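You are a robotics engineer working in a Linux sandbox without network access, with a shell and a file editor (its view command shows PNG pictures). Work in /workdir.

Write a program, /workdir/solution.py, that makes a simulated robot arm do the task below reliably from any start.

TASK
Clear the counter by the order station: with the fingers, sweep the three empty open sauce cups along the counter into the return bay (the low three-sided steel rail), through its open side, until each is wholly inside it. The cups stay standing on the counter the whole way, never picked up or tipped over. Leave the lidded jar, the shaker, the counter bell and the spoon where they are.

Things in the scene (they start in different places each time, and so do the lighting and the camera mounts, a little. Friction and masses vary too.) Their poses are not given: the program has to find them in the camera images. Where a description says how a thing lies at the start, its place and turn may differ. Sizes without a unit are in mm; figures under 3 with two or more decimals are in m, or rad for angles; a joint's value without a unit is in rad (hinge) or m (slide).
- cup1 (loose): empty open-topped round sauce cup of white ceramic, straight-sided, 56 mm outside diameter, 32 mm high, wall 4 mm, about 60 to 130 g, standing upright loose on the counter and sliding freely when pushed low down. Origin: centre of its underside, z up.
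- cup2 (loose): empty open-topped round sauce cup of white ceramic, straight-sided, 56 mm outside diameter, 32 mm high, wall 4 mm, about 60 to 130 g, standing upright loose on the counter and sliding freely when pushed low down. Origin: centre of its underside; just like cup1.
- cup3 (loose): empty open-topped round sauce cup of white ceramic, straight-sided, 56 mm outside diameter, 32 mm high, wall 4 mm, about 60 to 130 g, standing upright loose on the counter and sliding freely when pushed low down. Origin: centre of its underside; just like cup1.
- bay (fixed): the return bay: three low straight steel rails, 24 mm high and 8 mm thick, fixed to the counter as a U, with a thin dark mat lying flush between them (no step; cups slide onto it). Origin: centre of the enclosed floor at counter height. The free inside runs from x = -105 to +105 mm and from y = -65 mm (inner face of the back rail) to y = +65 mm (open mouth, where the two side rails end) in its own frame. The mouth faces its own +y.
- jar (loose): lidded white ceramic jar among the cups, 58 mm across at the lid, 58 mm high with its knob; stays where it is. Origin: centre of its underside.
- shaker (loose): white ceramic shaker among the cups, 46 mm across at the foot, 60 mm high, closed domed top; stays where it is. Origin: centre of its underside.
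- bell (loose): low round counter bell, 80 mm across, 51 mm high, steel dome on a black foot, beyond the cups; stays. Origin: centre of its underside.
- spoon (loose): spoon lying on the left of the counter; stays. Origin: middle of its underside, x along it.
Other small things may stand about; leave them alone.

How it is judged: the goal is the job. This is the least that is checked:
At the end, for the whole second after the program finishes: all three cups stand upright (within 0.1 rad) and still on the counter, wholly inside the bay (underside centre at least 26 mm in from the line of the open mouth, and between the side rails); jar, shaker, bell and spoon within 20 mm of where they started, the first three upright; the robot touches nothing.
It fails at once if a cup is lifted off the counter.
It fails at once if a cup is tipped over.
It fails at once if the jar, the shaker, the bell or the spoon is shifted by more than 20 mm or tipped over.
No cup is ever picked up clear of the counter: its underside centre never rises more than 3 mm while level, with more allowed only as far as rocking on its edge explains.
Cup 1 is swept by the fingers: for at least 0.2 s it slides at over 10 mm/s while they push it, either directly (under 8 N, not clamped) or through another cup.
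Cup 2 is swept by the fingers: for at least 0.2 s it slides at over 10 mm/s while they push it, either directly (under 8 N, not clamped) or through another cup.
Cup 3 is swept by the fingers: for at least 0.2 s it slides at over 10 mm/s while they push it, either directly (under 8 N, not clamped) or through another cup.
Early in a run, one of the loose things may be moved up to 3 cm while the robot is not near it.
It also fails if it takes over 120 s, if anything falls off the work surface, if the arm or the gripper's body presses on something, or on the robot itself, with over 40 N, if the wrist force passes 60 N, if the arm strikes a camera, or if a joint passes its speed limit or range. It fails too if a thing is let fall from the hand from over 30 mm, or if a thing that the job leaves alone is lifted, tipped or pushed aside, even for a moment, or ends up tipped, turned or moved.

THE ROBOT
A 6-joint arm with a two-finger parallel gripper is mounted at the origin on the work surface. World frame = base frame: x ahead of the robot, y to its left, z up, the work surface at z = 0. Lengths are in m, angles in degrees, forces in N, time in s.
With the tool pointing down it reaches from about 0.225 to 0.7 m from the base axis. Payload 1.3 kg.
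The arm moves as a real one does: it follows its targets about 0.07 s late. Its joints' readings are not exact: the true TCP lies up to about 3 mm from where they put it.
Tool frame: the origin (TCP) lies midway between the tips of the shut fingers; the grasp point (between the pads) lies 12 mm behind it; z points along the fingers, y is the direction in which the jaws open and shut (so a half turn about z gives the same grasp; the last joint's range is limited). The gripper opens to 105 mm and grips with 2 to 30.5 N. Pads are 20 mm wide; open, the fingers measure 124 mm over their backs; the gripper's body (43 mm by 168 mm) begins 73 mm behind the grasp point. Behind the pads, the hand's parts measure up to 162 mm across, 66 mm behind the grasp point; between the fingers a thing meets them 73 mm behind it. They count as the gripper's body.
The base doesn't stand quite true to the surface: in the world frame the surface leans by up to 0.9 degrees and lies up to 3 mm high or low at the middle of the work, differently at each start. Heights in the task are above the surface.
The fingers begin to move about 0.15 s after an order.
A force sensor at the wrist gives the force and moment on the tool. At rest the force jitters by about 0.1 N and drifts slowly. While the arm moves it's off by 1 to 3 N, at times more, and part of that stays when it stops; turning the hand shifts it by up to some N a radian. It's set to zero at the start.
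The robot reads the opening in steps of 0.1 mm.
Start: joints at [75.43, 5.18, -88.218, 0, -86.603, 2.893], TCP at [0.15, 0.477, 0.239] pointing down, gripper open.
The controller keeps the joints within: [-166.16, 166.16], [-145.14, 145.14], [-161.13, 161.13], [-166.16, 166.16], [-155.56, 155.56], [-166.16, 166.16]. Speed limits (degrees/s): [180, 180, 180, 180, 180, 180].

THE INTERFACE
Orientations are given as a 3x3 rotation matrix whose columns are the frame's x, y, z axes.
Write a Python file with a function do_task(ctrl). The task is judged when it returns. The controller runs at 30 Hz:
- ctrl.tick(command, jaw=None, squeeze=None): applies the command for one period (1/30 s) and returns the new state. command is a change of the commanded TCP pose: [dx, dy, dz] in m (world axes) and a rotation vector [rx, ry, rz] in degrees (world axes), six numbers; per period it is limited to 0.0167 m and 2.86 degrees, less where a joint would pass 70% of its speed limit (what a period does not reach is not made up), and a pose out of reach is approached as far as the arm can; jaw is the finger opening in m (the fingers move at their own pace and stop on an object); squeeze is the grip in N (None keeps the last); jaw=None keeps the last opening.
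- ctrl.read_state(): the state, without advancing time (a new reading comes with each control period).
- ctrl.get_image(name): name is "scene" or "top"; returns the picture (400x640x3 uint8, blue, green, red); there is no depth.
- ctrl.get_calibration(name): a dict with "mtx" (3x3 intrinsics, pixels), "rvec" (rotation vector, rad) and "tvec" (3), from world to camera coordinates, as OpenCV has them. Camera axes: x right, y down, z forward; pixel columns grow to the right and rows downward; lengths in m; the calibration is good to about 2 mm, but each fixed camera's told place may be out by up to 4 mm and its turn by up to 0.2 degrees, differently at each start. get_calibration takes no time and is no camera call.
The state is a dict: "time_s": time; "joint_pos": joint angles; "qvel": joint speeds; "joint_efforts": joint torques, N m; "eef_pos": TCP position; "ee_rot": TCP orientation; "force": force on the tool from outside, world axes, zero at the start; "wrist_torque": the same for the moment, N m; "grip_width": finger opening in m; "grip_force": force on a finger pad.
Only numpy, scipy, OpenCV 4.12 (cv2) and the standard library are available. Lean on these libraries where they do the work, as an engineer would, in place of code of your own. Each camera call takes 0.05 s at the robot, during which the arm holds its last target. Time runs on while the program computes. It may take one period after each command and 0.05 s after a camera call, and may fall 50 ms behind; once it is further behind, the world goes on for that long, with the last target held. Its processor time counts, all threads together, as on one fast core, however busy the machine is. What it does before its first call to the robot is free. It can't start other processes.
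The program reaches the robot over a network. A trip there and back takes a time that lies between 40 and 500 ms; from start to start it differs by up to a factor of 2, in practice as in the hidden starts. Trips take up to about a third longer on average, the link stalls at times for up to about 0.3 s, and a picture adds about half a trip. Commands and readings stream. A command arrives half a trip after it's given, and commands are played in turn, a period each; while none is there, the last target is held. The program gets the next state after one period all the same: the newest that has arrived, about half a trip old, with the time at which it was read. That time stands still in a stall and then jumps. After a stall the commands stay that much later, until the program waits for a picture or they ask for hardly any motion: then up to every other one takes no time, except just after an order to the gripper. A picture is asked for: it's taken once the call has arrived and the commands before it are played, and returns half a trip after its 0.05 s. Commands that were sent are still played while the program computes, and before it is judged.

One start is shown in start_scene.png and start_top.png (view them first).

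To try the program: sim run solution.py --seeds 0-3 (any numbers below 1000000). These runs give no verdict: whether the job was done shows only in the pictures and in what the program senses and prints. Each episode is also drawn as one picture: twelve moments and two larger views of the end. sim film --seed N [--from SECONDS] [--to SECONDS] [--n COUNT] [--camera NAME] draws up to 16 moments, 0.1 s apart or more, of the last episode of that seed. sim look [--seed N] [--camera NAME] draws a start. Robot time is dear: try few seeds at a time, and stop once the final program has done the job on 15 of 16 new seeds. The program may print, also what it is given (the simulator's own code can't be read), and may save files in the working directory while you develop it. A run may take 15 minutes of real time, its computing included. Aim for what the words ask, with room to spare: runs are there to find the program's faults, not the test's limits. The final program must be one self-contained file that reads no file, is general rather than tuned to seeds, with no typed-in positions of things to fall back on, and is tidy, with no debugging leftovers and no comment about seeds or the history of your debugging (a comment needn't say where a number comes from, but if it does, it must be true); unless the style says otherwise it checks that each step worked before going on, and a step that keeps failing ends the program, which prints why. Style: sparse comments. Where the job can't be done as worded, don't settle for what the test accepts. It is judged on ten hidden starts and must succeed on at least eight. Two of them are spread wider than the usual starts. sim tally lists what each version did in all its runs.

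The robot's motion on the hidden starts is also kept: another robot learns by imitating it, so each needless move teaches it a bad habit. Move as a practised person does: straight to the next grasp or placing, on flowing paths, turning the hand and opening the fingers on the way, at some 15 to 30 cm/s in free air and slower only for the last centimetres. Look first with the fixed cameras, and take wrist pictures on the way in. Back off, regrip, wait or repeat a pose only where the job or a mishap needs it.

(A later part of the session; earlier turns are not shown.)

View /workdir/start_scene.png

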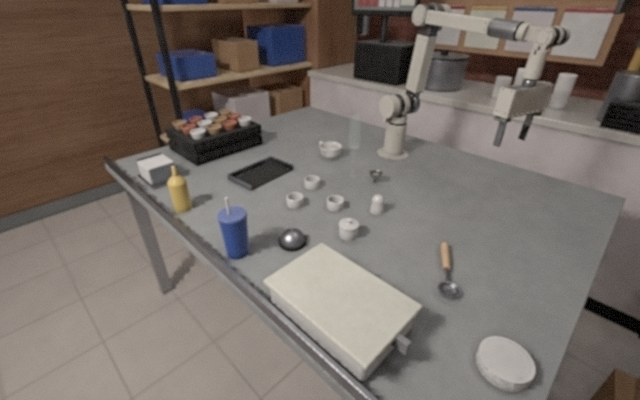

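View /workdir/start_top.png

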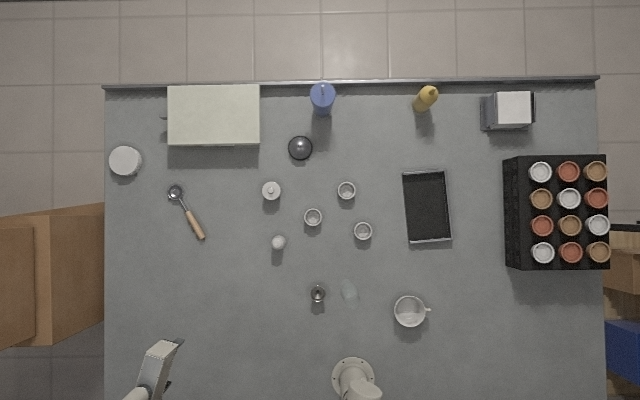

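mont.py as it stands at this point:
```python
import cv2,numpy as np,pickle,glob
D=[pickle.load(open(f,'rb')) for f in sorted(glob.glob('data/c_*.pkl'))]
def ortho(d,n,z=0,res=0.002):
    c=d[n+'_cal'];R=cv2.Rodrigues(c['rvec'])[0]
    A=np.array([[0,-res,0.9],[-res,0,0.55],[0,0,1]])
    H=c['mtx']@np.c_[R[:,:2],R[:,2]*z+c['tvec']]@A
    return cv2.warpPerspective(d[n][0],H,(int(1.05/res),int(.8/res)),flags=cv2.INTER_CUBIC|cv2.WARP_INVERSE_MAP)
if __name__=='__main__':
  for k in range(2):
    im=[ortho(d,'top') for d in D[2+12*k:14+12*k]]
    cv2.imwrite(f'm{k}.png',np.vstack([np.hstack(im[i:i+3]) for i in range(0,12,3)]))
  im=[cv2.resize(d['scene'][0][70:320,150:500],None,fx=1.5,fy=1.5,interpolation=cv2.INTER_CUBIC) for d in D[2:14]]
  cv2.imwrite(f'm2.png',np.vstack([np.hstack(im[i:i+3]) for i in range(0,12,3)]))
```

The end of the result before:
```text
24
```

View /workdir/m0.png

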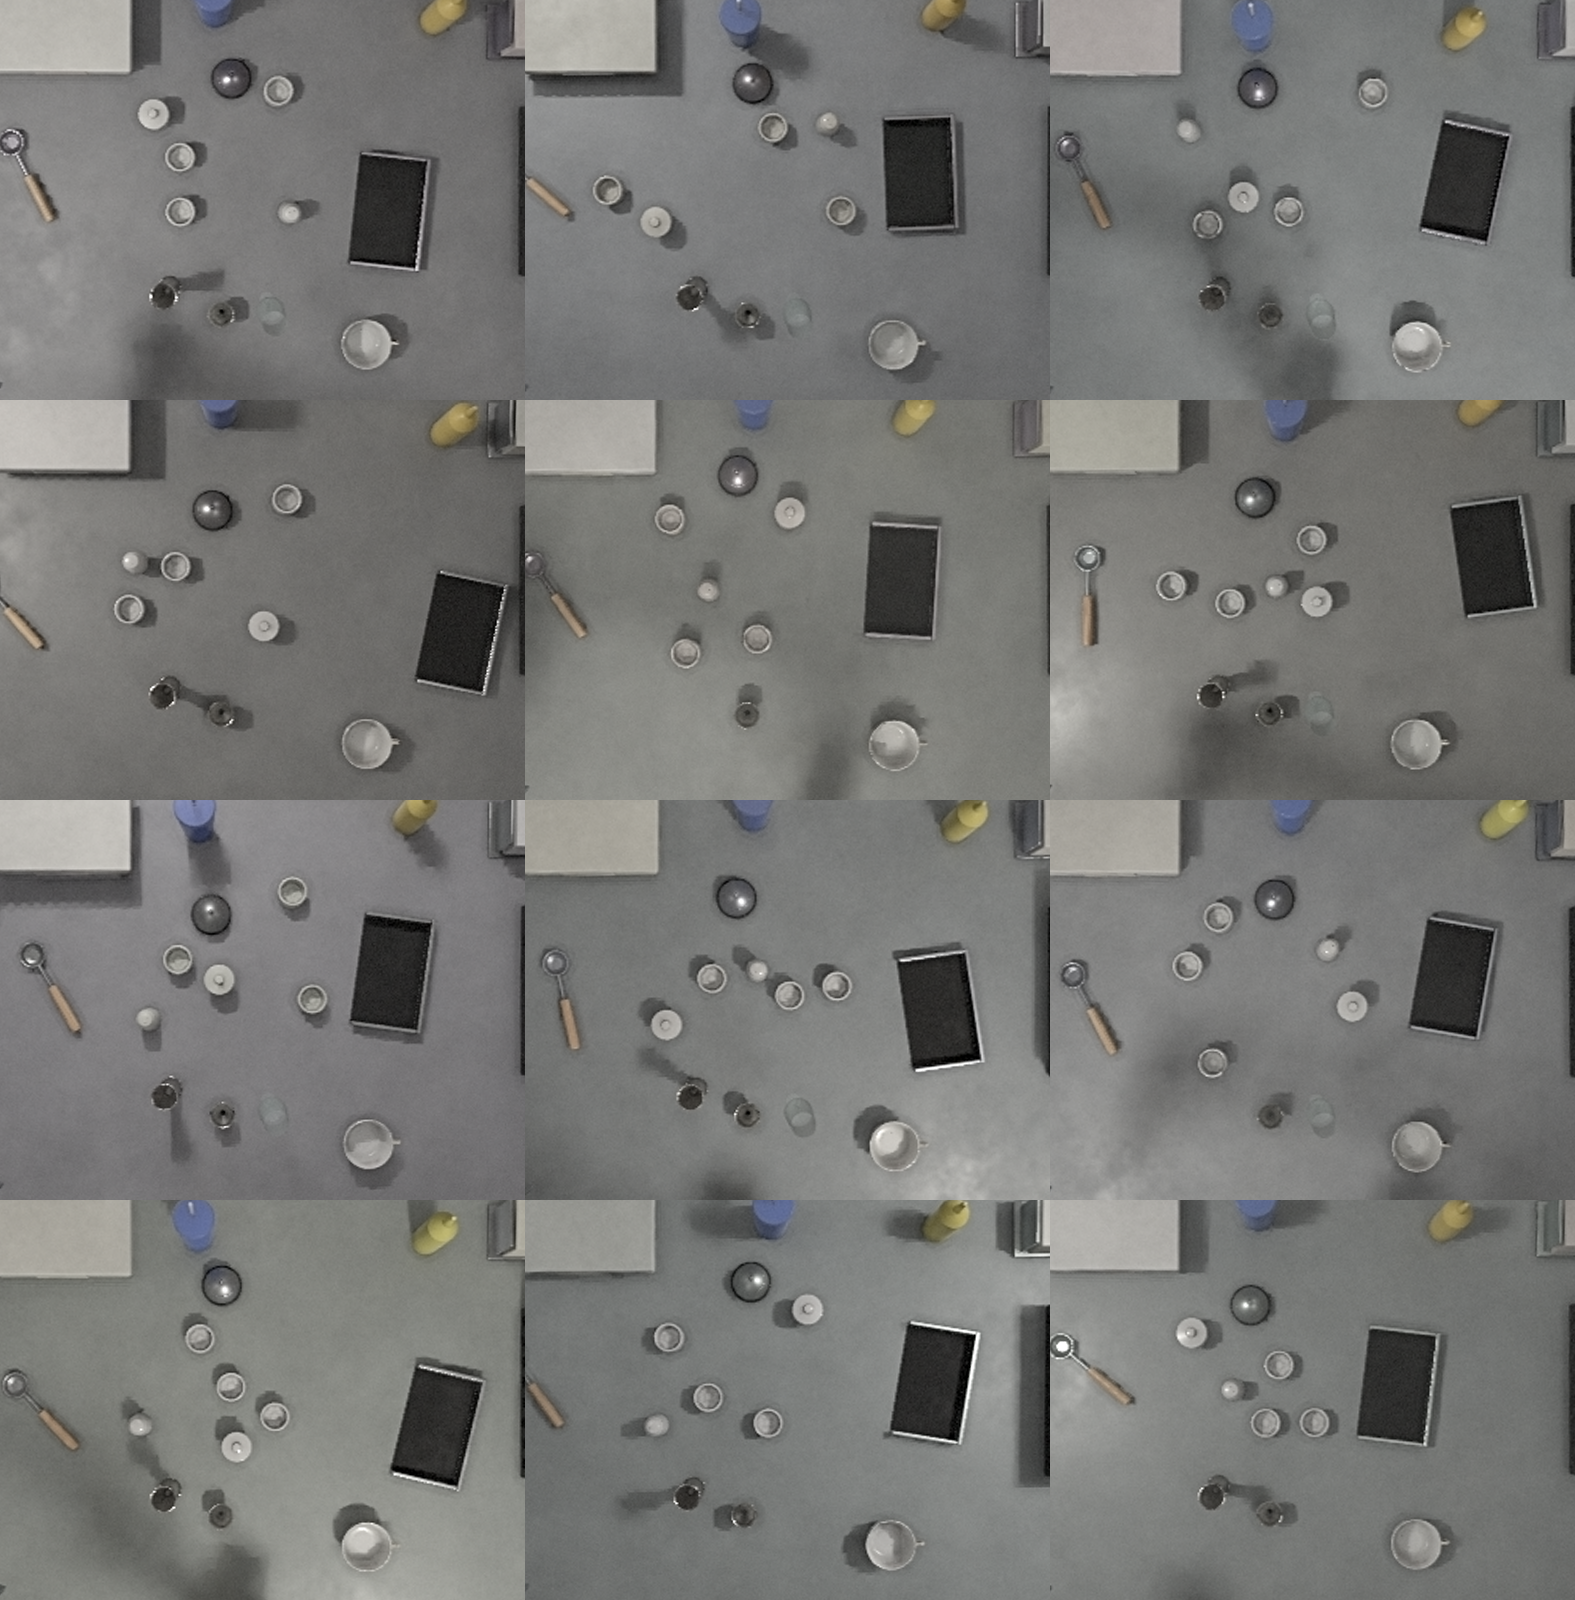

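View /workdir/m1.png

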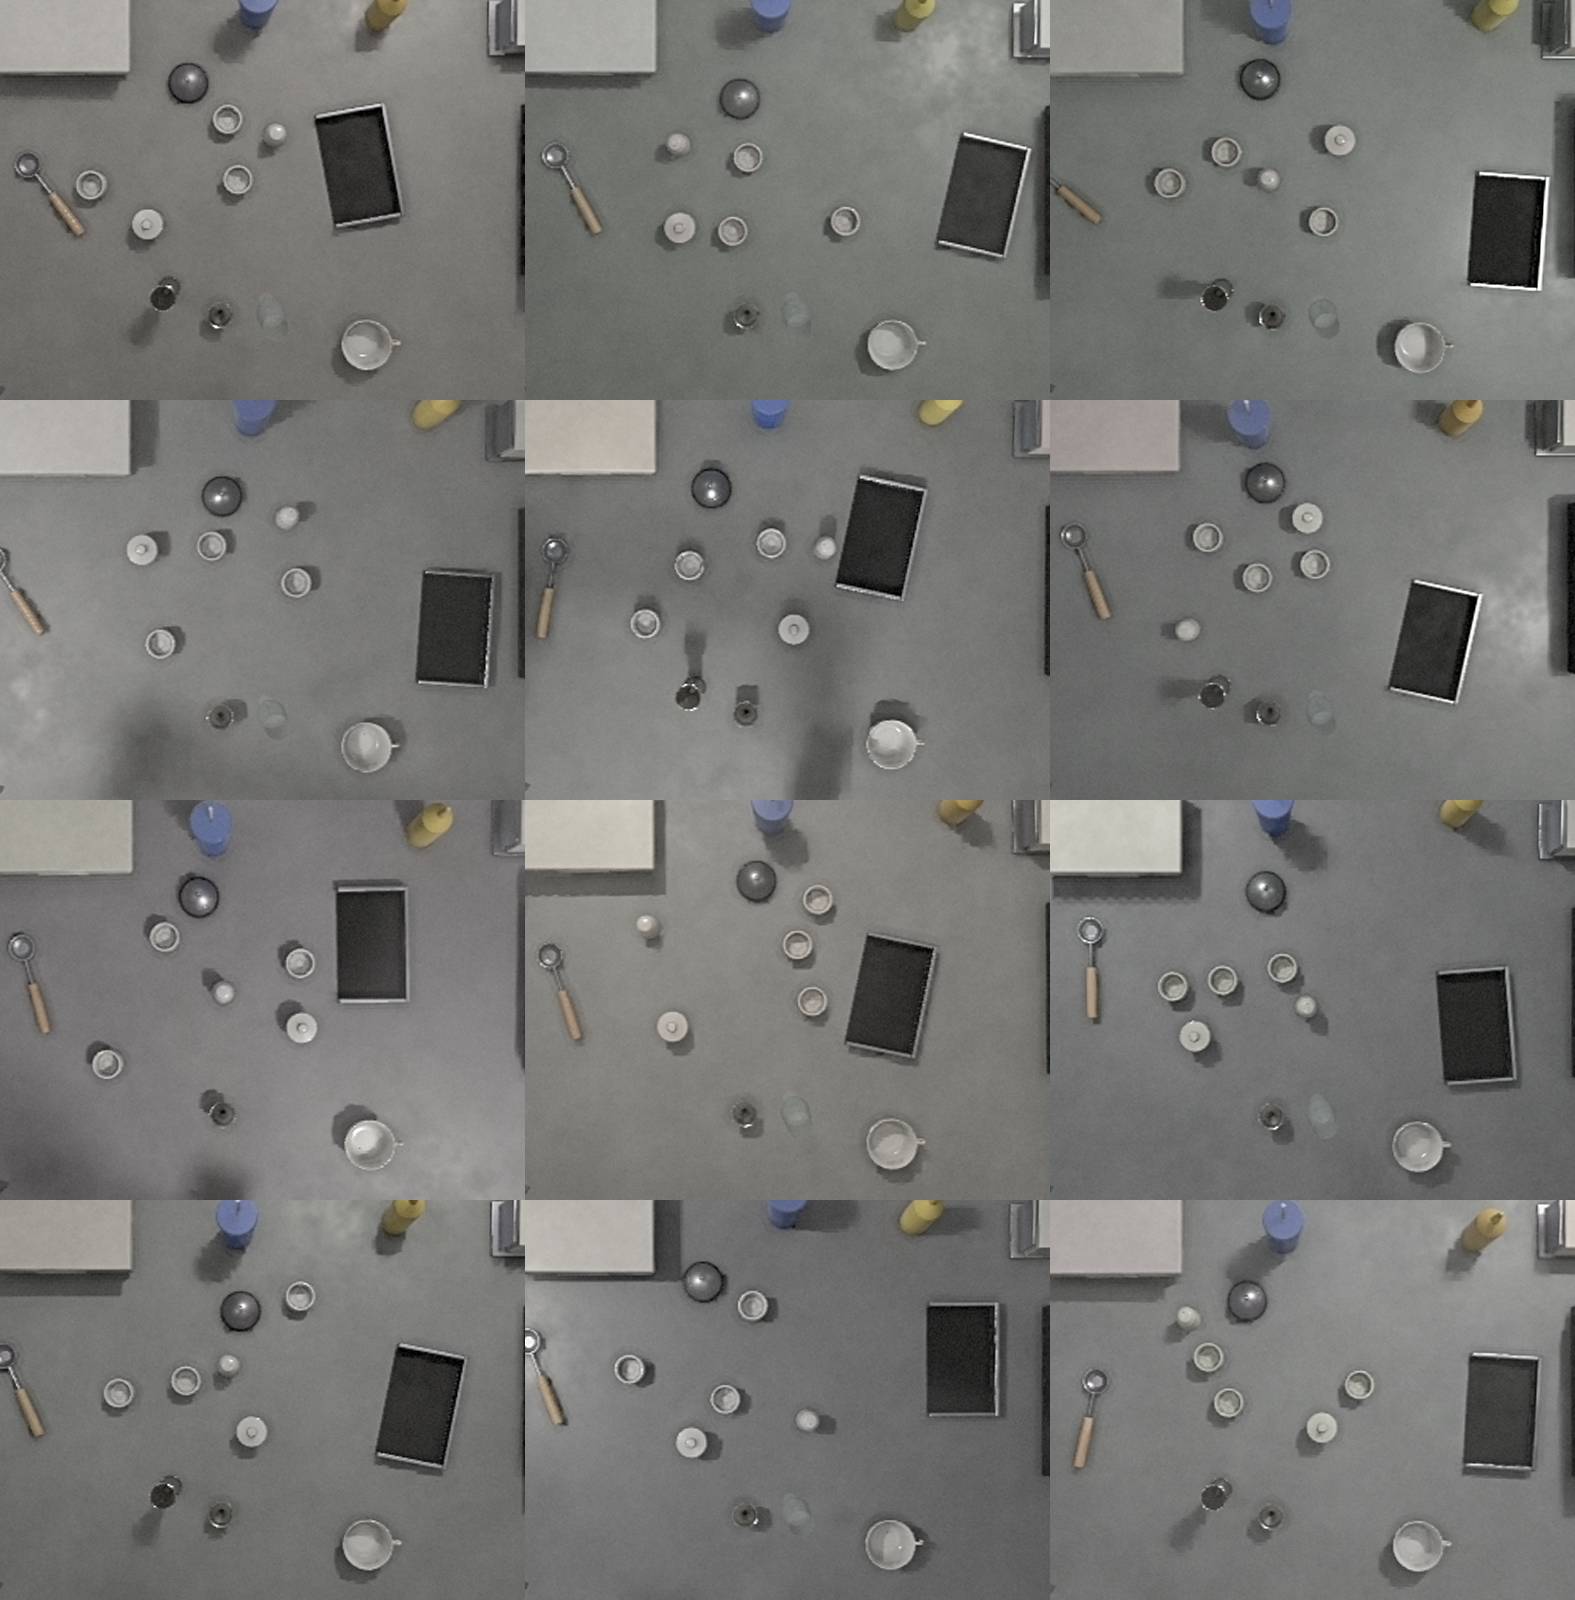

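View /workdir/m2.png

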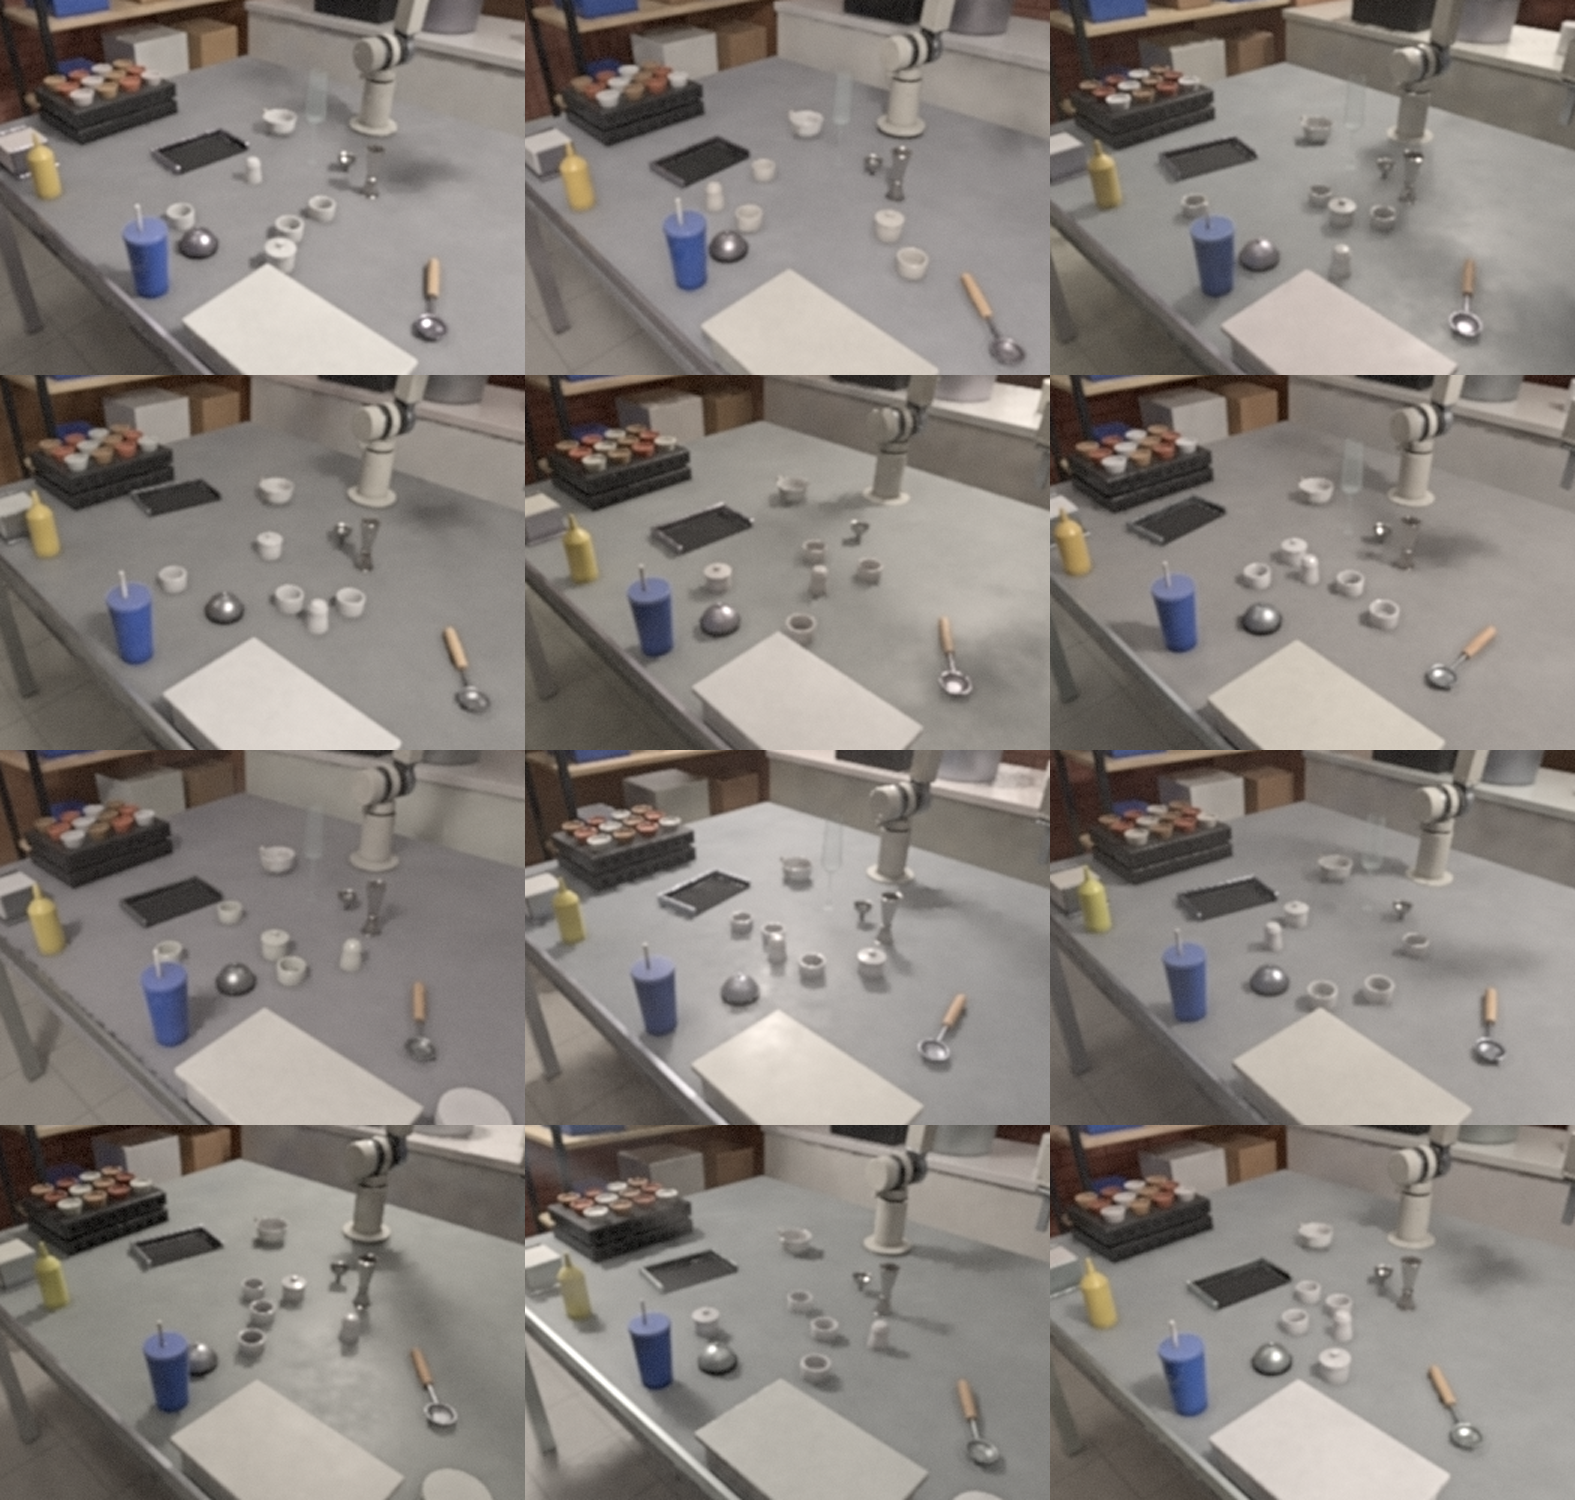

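```bash
cd /workdir; cat > probe.py <<'E'
import pickle, numpy as np
from scipy.spatial.transform import Rotation as Rot
def do_task(ctrl):
    s=ctrl.read_state(); P=s['eef_pos'].copy(); R=Rot.from_matrix(s['ee_rot']); log=[]; im=[]
    def go(p,r,T,jaw=None):
        nonlocal P,R
        n=int(T*30); dp=np.array(p)-P; dr=(r*R.inv()).as_rotvec(degrees=True)
        u=np.linspace(0,1,n+1); u=np.diff(u*u*(3-2*u))
        for k in u:
            st=ctrl.tick(list(dp*k)+list(dr*k),jaw=jaw); log.append(st)
        for _ in range(14): st=ctrl.tick([0]*6); log.append(st)
        print(np.round(p,3),np.round(st['eef_pos'],4),np.round(st['joint_pos'],1),np.round(st['force'],1),st['grip_width'], np.round((Rot.from_matrix(st['ee_rot'])*r.inv()).magnitude()*57.3,2))
        P=st['eef_pos'].copy(); R=Rot.from_matrix(st['ee_rot'])
    def snap():
        im.append((log[-1],[ctrl.get_image('top') for _ in range(2)],ctrl.get_image('scene')))
    down=lambda yaw: Rot.from_euler('z',yaw,degrees=True)*Rot.from_euler('x',180,degrees=True)
    go([.55,.3,.2],down(90),2,.034); snap()
    go([.66,-.1,.12],down(90),2)
    go([.78,-.12,.1],down(90),2); snap()
    go([.5,-.25,.1],down(70),2); snap()
    h=Rot.from_euler('y',-90,degrees=True)*down(0)
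    go([.5,0.05,.4],down(0),2)
    go([.56,.08,.8],h,3); snap()
    go([.56,.08,.8],Rot.from_euler('x',90,degrees=True)*h,2); snap()
    pickle.dump((log,im,ctrl.get_calibration('top'),ctrl.get_calibration('scene')),open('/workdir/data/probe.pkl','wb'))
E
sim run probe.py --seeds 1
cat > idle.py <<'E'
import numpy as np, cv2
def do_task(ctrl):
    g=lambda: cv2.GaussianBlur(ctrl.get_image('top')[100:290,130:480].astype('f4').mean(2),(0,0),1.5)
    a=g()
    while ctrl.read_state()['time_s']<9:
        for _ in range(8): s=ctrl.tick([0,0,0.0002,0,0,0])
        b=g(); d=abs(a-b)
        if d.max()>12: print(s['time_s'],d.max(),np.unravel_index(d.argmax(),d.shape),(d>10).sum())
        a=b
E
sim run idle.py --seeds 0-5
```

```text
seed 1: stopped at 9.40 s: the arm or the gripper's body pressed on something with over 40 N (arm upper on champagne_flute_near1_c3) (9.4 s)
  peaks (forces smoothed over 0.04 s; joint_speed as a share of its limit): {'wrist_N': 2.97, 'joint_speed': 0.57}
  printed:
    [0.55 0.3  0.2 ] [0.5501 0.2996 0.2009] [ 30.9  28.3 -65.1   0.  -86.6 -59.1] [0.  0.1 0.1] 0.03402 0.08
    [ 0.66 -0.1   0.12] [ 0.6598 -0.0998  0.1193] [ -6.4  38.2 -61.4   0.  -80.5 -96.4] [-0.   0.4 -0. ] 0.03402 0.07
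    [ 0.78 -0.12  0.1 ] [ 0.7751 -0.1187  0.0977] [-6.900e+00  7.860e+01  1.000e-01 -0.000e+00 -1.014e+02 -9.690e+01] [ 0.2  0.4 -0.1] 0.03402 0.09
seed 1 drawn, picture: /workdir/pics/film_27_1.png
1 run
seed 0: ran (10.97 s)
  peaks (forces smoothed over 0.04 s; joint_speed as a share of its limit): {'wrist_N': 0.11, 'joint_speed': 0.01}
seed 1: ran (10.51 s)
  peaks (forces smoothed over 0.04 s; joint_speed as a share of its limit): {'wrist_N': 0.09, 'joint_speed': 0.01}
seed 2: ran (11.05 s)
  peaks (forces smoothed over 0.04 s; joint_speed as a share of its limit): {'wrist_N': 0.11, 'joint_speed': 0.01}
seed 3: ran (10.45 s)
  peaks (forces smoothed over 0.04 s; joint_speed as a share of its limit): {'wrist_N': 0.12, 'joint_speed': 0.01}
seed 4: ran (10.84 s)
  peaks (forces smoothed over 0.04 s; joint_speed as a share of its limit): {'wrist_N': 0.08, 'joint_speed': 0.01}
seed 5: ran (10.89 s)
  peaks (forces smoothed over 0.04 s; joint_speed as a share of its limit): {'wrist_N': 0.12, 'joint_speed': 0.01}
seed 0 drawn, picture: /workdir/pics/film_33_0.png
seed 1 drawn, picture: /workdir/pics/film_33_1.png
seed 2 drawn, picture: /workdir/pics/film_33_2.png
seed 3 drawn, picture: /workdir/pics/film_33_3.png
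seed 4 drawn, picture: /workdir/pics/film_33_4.png
seed 5 drawn, picture: /workdir/pics/film_33_5.png
6 run
```

View /workdir/pics/film_27_1.png

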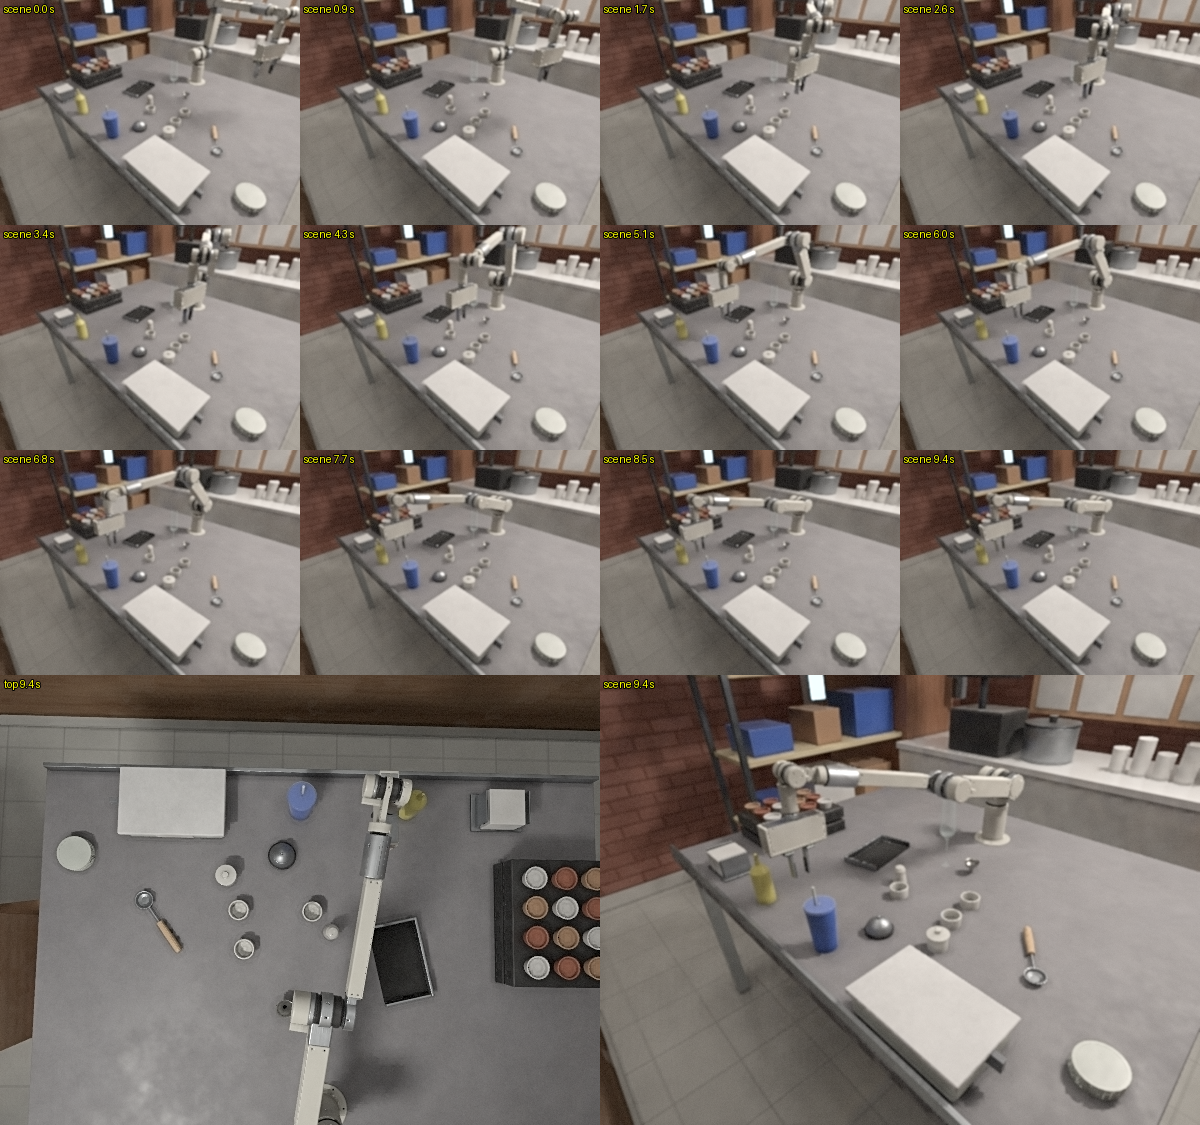

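```bash
cd /workdir; sed -i '/\.78,-\.12/d' probe.py; sed -i 's/go(\[.56,.08,.8\]/go([.6,.08,.75]/' probe.py; sim run probe.py --seeds 1; python3 -c "
import pickle,cv2,numpy as np
log,im,ct,cs=pickle.load(open('data/probe.pkl','rb'))
r=[np.hstack([t[0],s]) for _,t,s in im[:2]]
z=[cv2.resize((t[0]//2+t[1]//2)[60:260,240:400],None,fx=4,fy=4,interpolation=cv2.INTER_CUBIC) for _,t,s in im[2:]]
cv2.imwrite('m.png',np.vstack(r+[np.hstack(z)]))"
```

View /workdir/m.png

```text
seed 1: ran (20.88 s)
  peaks (forces smoothed over 0.04 s; joint_speed as a share of its limit): {'wrist_N': 1.16, 'joint_speed': 0.43}
  printed:
    [0.55 0.3  0.2 ] [0.5501 0.2996 0.2009] [ 30.9  28.3 -65.1   0.  -86.6 -59.1] [0.  0.1 0.1] 0.03402 0.08
    [ 0.66 -0.1   0.12] [ 0.6598 -0.0998  0.1193] [ -6.4  38.2 -61.4   0.  -80.5 -96.4] [-0.   0.4 -0. ] 0.03402 0.07
    [ 0.5  -0.25  0.1 ] [ 0.5001 -0.2499  0.1002] [-24.   19.9 -88.5  -0.  -71.7 -93.9] [ 0.2  0.2 -0.1] 0.03402 0.04
    [0.5  0.05 0.4 ] [0.4993 0.0494 0.4   ] [   8.5    8.9  -64.3   -0.  -106.8    8.5] [-0.2 -0.1  0. ] 0.03402 0.03
    [0.6  0.08 0.75] [0.6    0.0807 0.7507] [ 17.5 -16.8 -82.6 -37.5 -29.5  33.7] [-0.5  0.2 -0.6] 0.03402 0.08
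    [0.6  0.08 0.75] [0.6016 0.0802 0.7481] [ 17.3 -16.8 -82.8 -37.3 -29.3 123.5] [-0.7  0.5 -0.6] 0.03402 0.16
seed 1 drawn, picture: /workdir/pics/film_34_1.png
1 run
```

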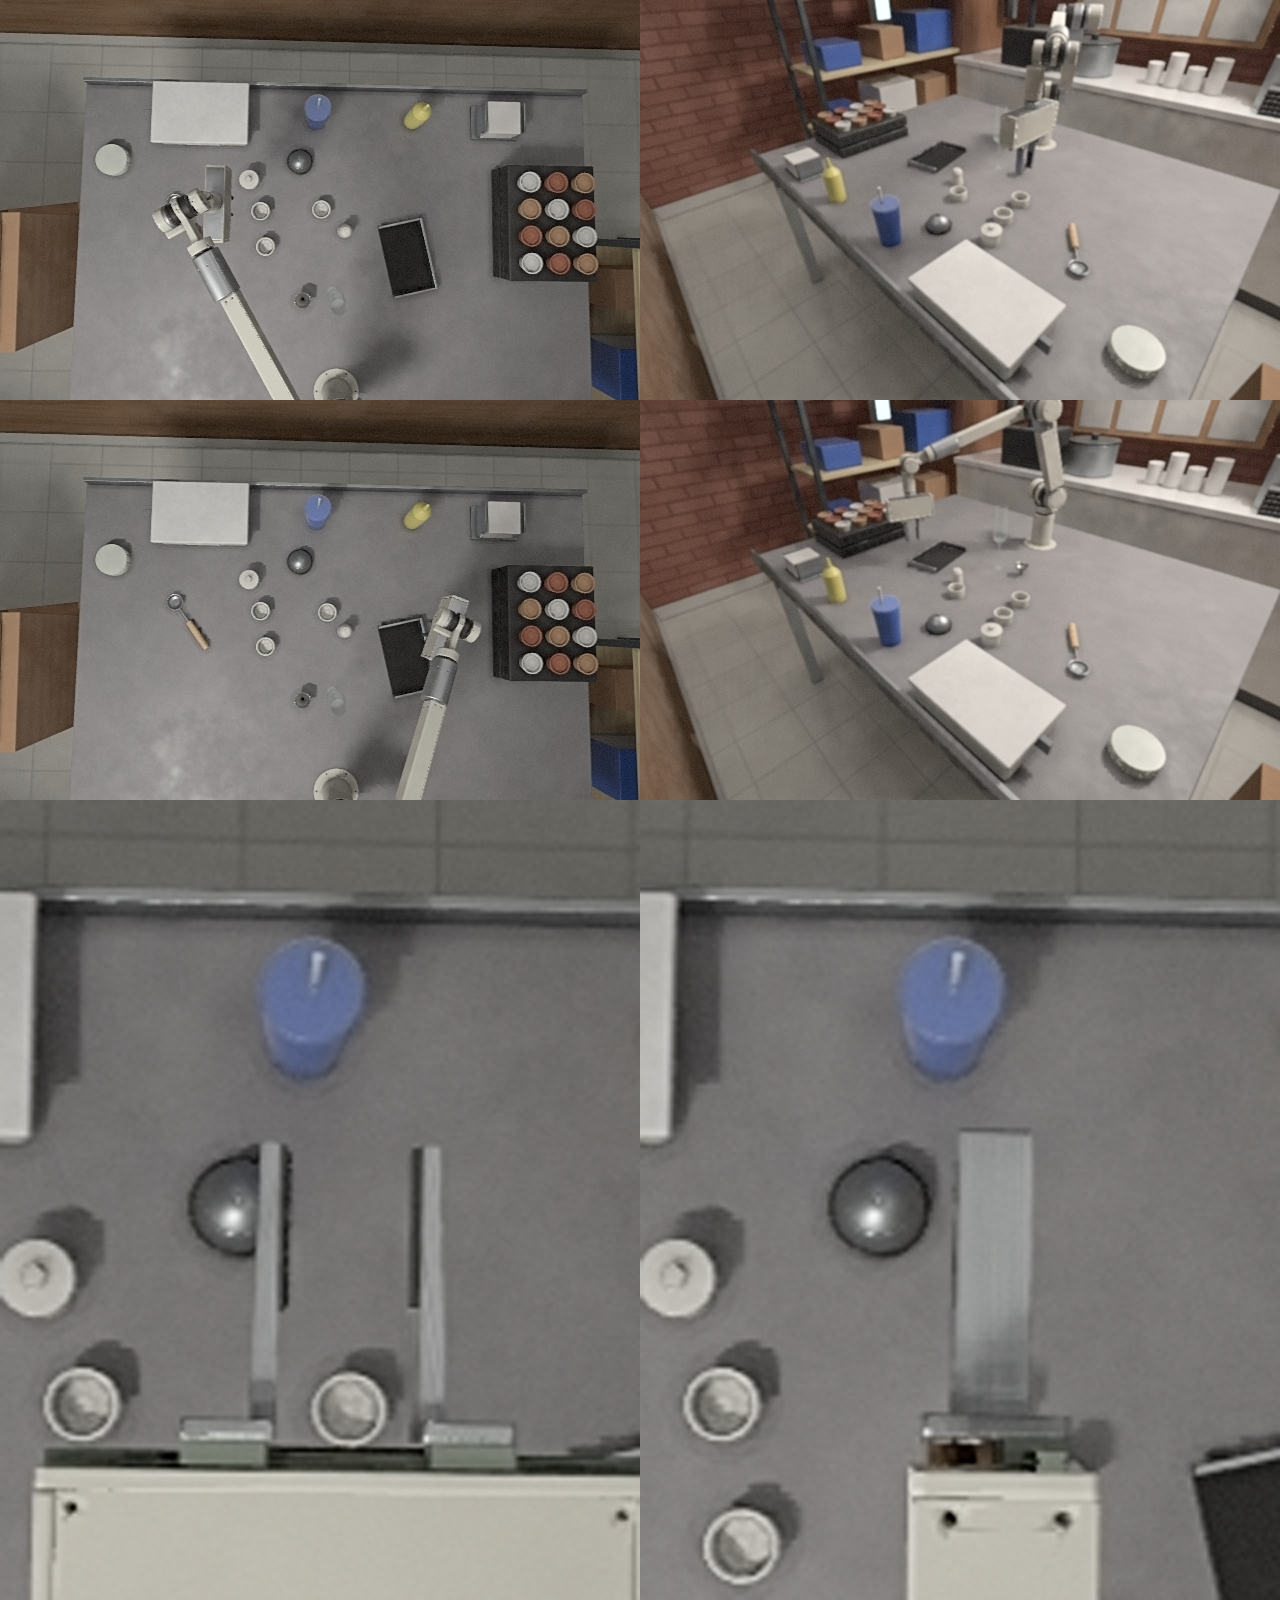

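```bash
cd /workdir; cat > p1.py <<'E'
from mont import *
from scipy import ndimage as ni
RES=.002
ang=np.linspace(0,2*np.pi,24,endpoint=False)
def ring(g,r):
    p=30; G=np.pad(g,p,mode='edge'); h,w=g.shape
    return np.stack([cv2.warpAffine(g,np.array([[1,0,r/RES*np.cos(a)],[0,1,r/RES*np.sin(a)]]),(w,h),flags=cv2.INTER_LINEAR|cv2.WARP_INVERSE_MAP,borderMode=1) for a in ang])
def peaks(s,n):
    m=(s==ni.maximum_filter(s,21)); i=np.argwhere(m); v=s[m]; o=np.argsort(-v)[:n]; return i[o],v[o]
ims=[];prof=[]
for d in D:
    g=np.log(ortho(d,'top',.032).astype('f4').mean(2)+5)
    a=ring(g,.026); s=np.minimum(a-ring(g,.0205),a-ring(g,.032)); s=np.sort(s,0)[:18].mean(0)
    i,v=peaks(s,5); 
    for c in i[:3]:
        prof.append([np.median(ni.map_coordinates(g,[c[0]+r*np.sin(ang),c[1]+r*np.cos(ang)],order=1)) for r in np.arange(0,22,1.)])
    g=np.log(ortho(d,'top',.045).astype('f4').mean(2)+5)
    o=ring(g,.034);s=np.minimum(ring(g,.025)-o,ring(g,.020)-o); s=np.sort(s,0)[:18].mean(0)
    i2,v2=peaks(s,3)
    o=ring(g,.027);s=np.minimum(ring(g,.014)-o,ring(g,.007)-o); s=np.sort(s,0)[:18].mean(0)
    i3,v3=peaks(s,3)
    g=np.log(ortho(d,'top',.008).astype('f4').mean(2)+5)
    a=ring(g,.038);s=ring(g,.046)-a; s=np.sort(s,0)[:18].mean(0)
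    i4,v4=peaks(s,3)
    print(v.round(2),v2.round(2),i2[0],v3.round(2),i3[0],v4.round(2),i4[0])
p=np.array(prof);print((p-p[:,-1:]).mean(0).round(2))
# clutter features
out=[]
for d in D[2:14]:
    o=ortho(d,'top',0,.003); L=np.log(o.astype('f4')+5); bg=np.log(cv2.medianBlur(o,51).astype('f4')+5); r=L-bg
    lum=r.mean(2); ch=cv2.GaussianBlur(r[...,1]*.5+r[...,0]*.5-r[...,2],(0,0),2)
    out.append(np.hstack([np.clip(128+lum*250,0,255),np.clip(128+ch*2500,0,255)]))
cv2.imwrite('m.png',np.vstack([np.hstack(out[i:i+2]) for i in range(0,12,2)]))
E
python3 p1.py
```

View /workdir/m.png

```text
[0.27 0.25 0.22 0.03 0.  ] [0.53 0.34 0.19] [131 137] [0.49 0.41 0.35] [207 282] [0.66 0.2  0.16] [100 212]
[0.28 0.28 0.25 0.03 0.  ] [0.42 0.3  0.13] [191 249] [0.39 0.39 0.37] [260 175] [0.79 0.22 0.18] [ 81 211]
[0.27 0.26 0.26 0.02 0.02] [0.54 0.26 0.17] [117 157] [0.44 0.42 0.41] [209 188] [0.78 0.13 0.11] [ 79 231]
[0.28 0.23 0.2  0.04 0.01] [0.39 0.32 0.22] [221 135] [0.39 0.32 0.32] [ 68 126] [0.74 0.21 0.16] [ 84 227]
[0.23 0.2  0.19 0.01 0.  ] [0.49 0.35 0.27] [196 195] [0.4  0.33 0.28] [ 94 213] [0.74 0.15 0.1 ] [ 88 207]
[0.34 0.3  0.25 0.07 0.03] [0.54 0.31 0.25] [225 263] [0.43 0.38 0.33] [210 140] [0.74 0.17 0.15] [111 212]
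[0.28 0.19 0.15 0.01 0.  ] [0.47 0.28 0.15] [116 264] [0.37 0.36 0.3 ] [ 83 209] [0.59 0.12 0.11] [ 76 213]
[0.35 0.24 0.24 0.07 0.01] [0.51 0.35 0.15] [201 266] [0.41 0.39 0.38] [200 187] [0.78 0.13 0.11] [ 98 205]
[0.27 0.22 0.21 0.03 0.01] [0.44 0.3  0.18] [181 220] [0.33 0.31 0.31] [218 150] [0.72 0.2  0.19] [115 211]
[0.27 0.23 0.2  0.05 0.02] [0.52 0.32 0.32] [224 144] [0.4  0.39 0.39] [244 429] [0.75 0.26 0.11] [ 98 211]
[0.3  0.22 0.2  0.02 0.  ] [0.46 0.23 0.16] [205 300] [0.38 0.34 0.34] [108 226] [0.68 0.12 0.11] [100 224]
[0.26 0.21 0.18 0.04 0.02] [0.39 0.37 0.31] [244 236] [0.44 0.41 0.41] [ 95 221] [0.81 0.21 0.16] [ 86 221]
[0.31 0.3  0.23 0.05 0.02] [0.43 0.37 0.26] [113 280] [0.39 0.39 0.36] [224 134] [0.79 0.17 0.15] [ 82 225]
[0.28 0.19 0.19 0.06 0.01] [0.43 0.2  0.12] [135 145] [0.33 0.33 0.3 ] [167 234] [0.58 0.11 0.1 ] [105 200]
[0.29 0.21 0.2  0.02 0.02] [0.54 0.32 0.27] [223 150] [0.45 0.39 0.33] [127 225] [0.76 0.12 0.1 ] [ 83 188]
[0.26 0.23 0.17 0.02 0.  ] [0.53 0.2  0.17] [226 158] [0.4  0.39 0.37] [162 220] [0.51 0.17 0.12] [ 99 215]
[0.28 0.27 0.18 0.08 0.03] [0.45 0.29 0.28] [143 287] [0.48 0.37 0.34] [220 266] [0.77 0.25 0.16] [ 80 210]
[0.29 0.24 0.16 0.02 0.  ] [0.43 0.18 0.16] [152 145] [0.44 0.38 0.34] [240 168] [0.62 0.09 0.09] [ 97 222]
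[0.27 0.24 0.23 0.02 0.  ] [0.63 0.31 0.25] [227 267] [0.46 0.39 0.3 ] [149 298] [0.73 0.14 0.14] [ 89 186]
[0.3  0.25 0.21 0.04 0.01] [0.5  0.18 0.14] [121 256] [0.44 0.42 0.37] [228 140] [0.55 0.24 0.22] [ 83 215]
[0.31 0.27 0.26 0.03 0.  ] [0.45 0.34 0.27] [226 298] [0.39 0.38 0.38] [161 292] [0.71 0.17 0.12] [ 97 199]
[ 0.27  0.22  0.19  0.02 -0.  ] [0.42 0.18 0.16] [225 150] [0.37 0.34 0.28] [151 272] [0.56 0.17 0.13] [ 81 231]
[0.3  0.28 0.26 0.02 0.  ] [0.53 0.27 0.26] [235 148] [0.41 0.38 0.36] [ 69 126] [0.59 0.13 0.12] [ 92 216]
[0.26 0.23 0.2  0.01 0.  ] [0.49 0.29 0.19] [230 251] [0.47 0.37 0.35] [105 295] [0.77 0.22 0.12] [112 240]
[0.31 0.27 0.24 0.02 0.  ] [0.56 0.35 0.25] [241 169] [0.56 0.46 0.42] [171 114] [0.56 0.2  0.18] [ 82 178]
[0.29 0.26 0.2  0.03 0.01] [0.43 0.24 0.2 ] [227 270] [0.34 0.33 0.29] [190 303] [0.44 0.11 0.11] [101 197]
[ 0.31  0.3   0.27  0.22  0.16  0.14  0.15  0.13  0.09 -0.01 -0.11  0.04
  0.28  0.34  0.16 -0.08 -0.11 -0.07 -0.03 -0.01 -0.01  0.  ]
[ WARN:0@20.312] global loadsave.cpp:1063 imwrite_ Unsupported depth image for selected encoder is fallbacked to CV_8U.
```

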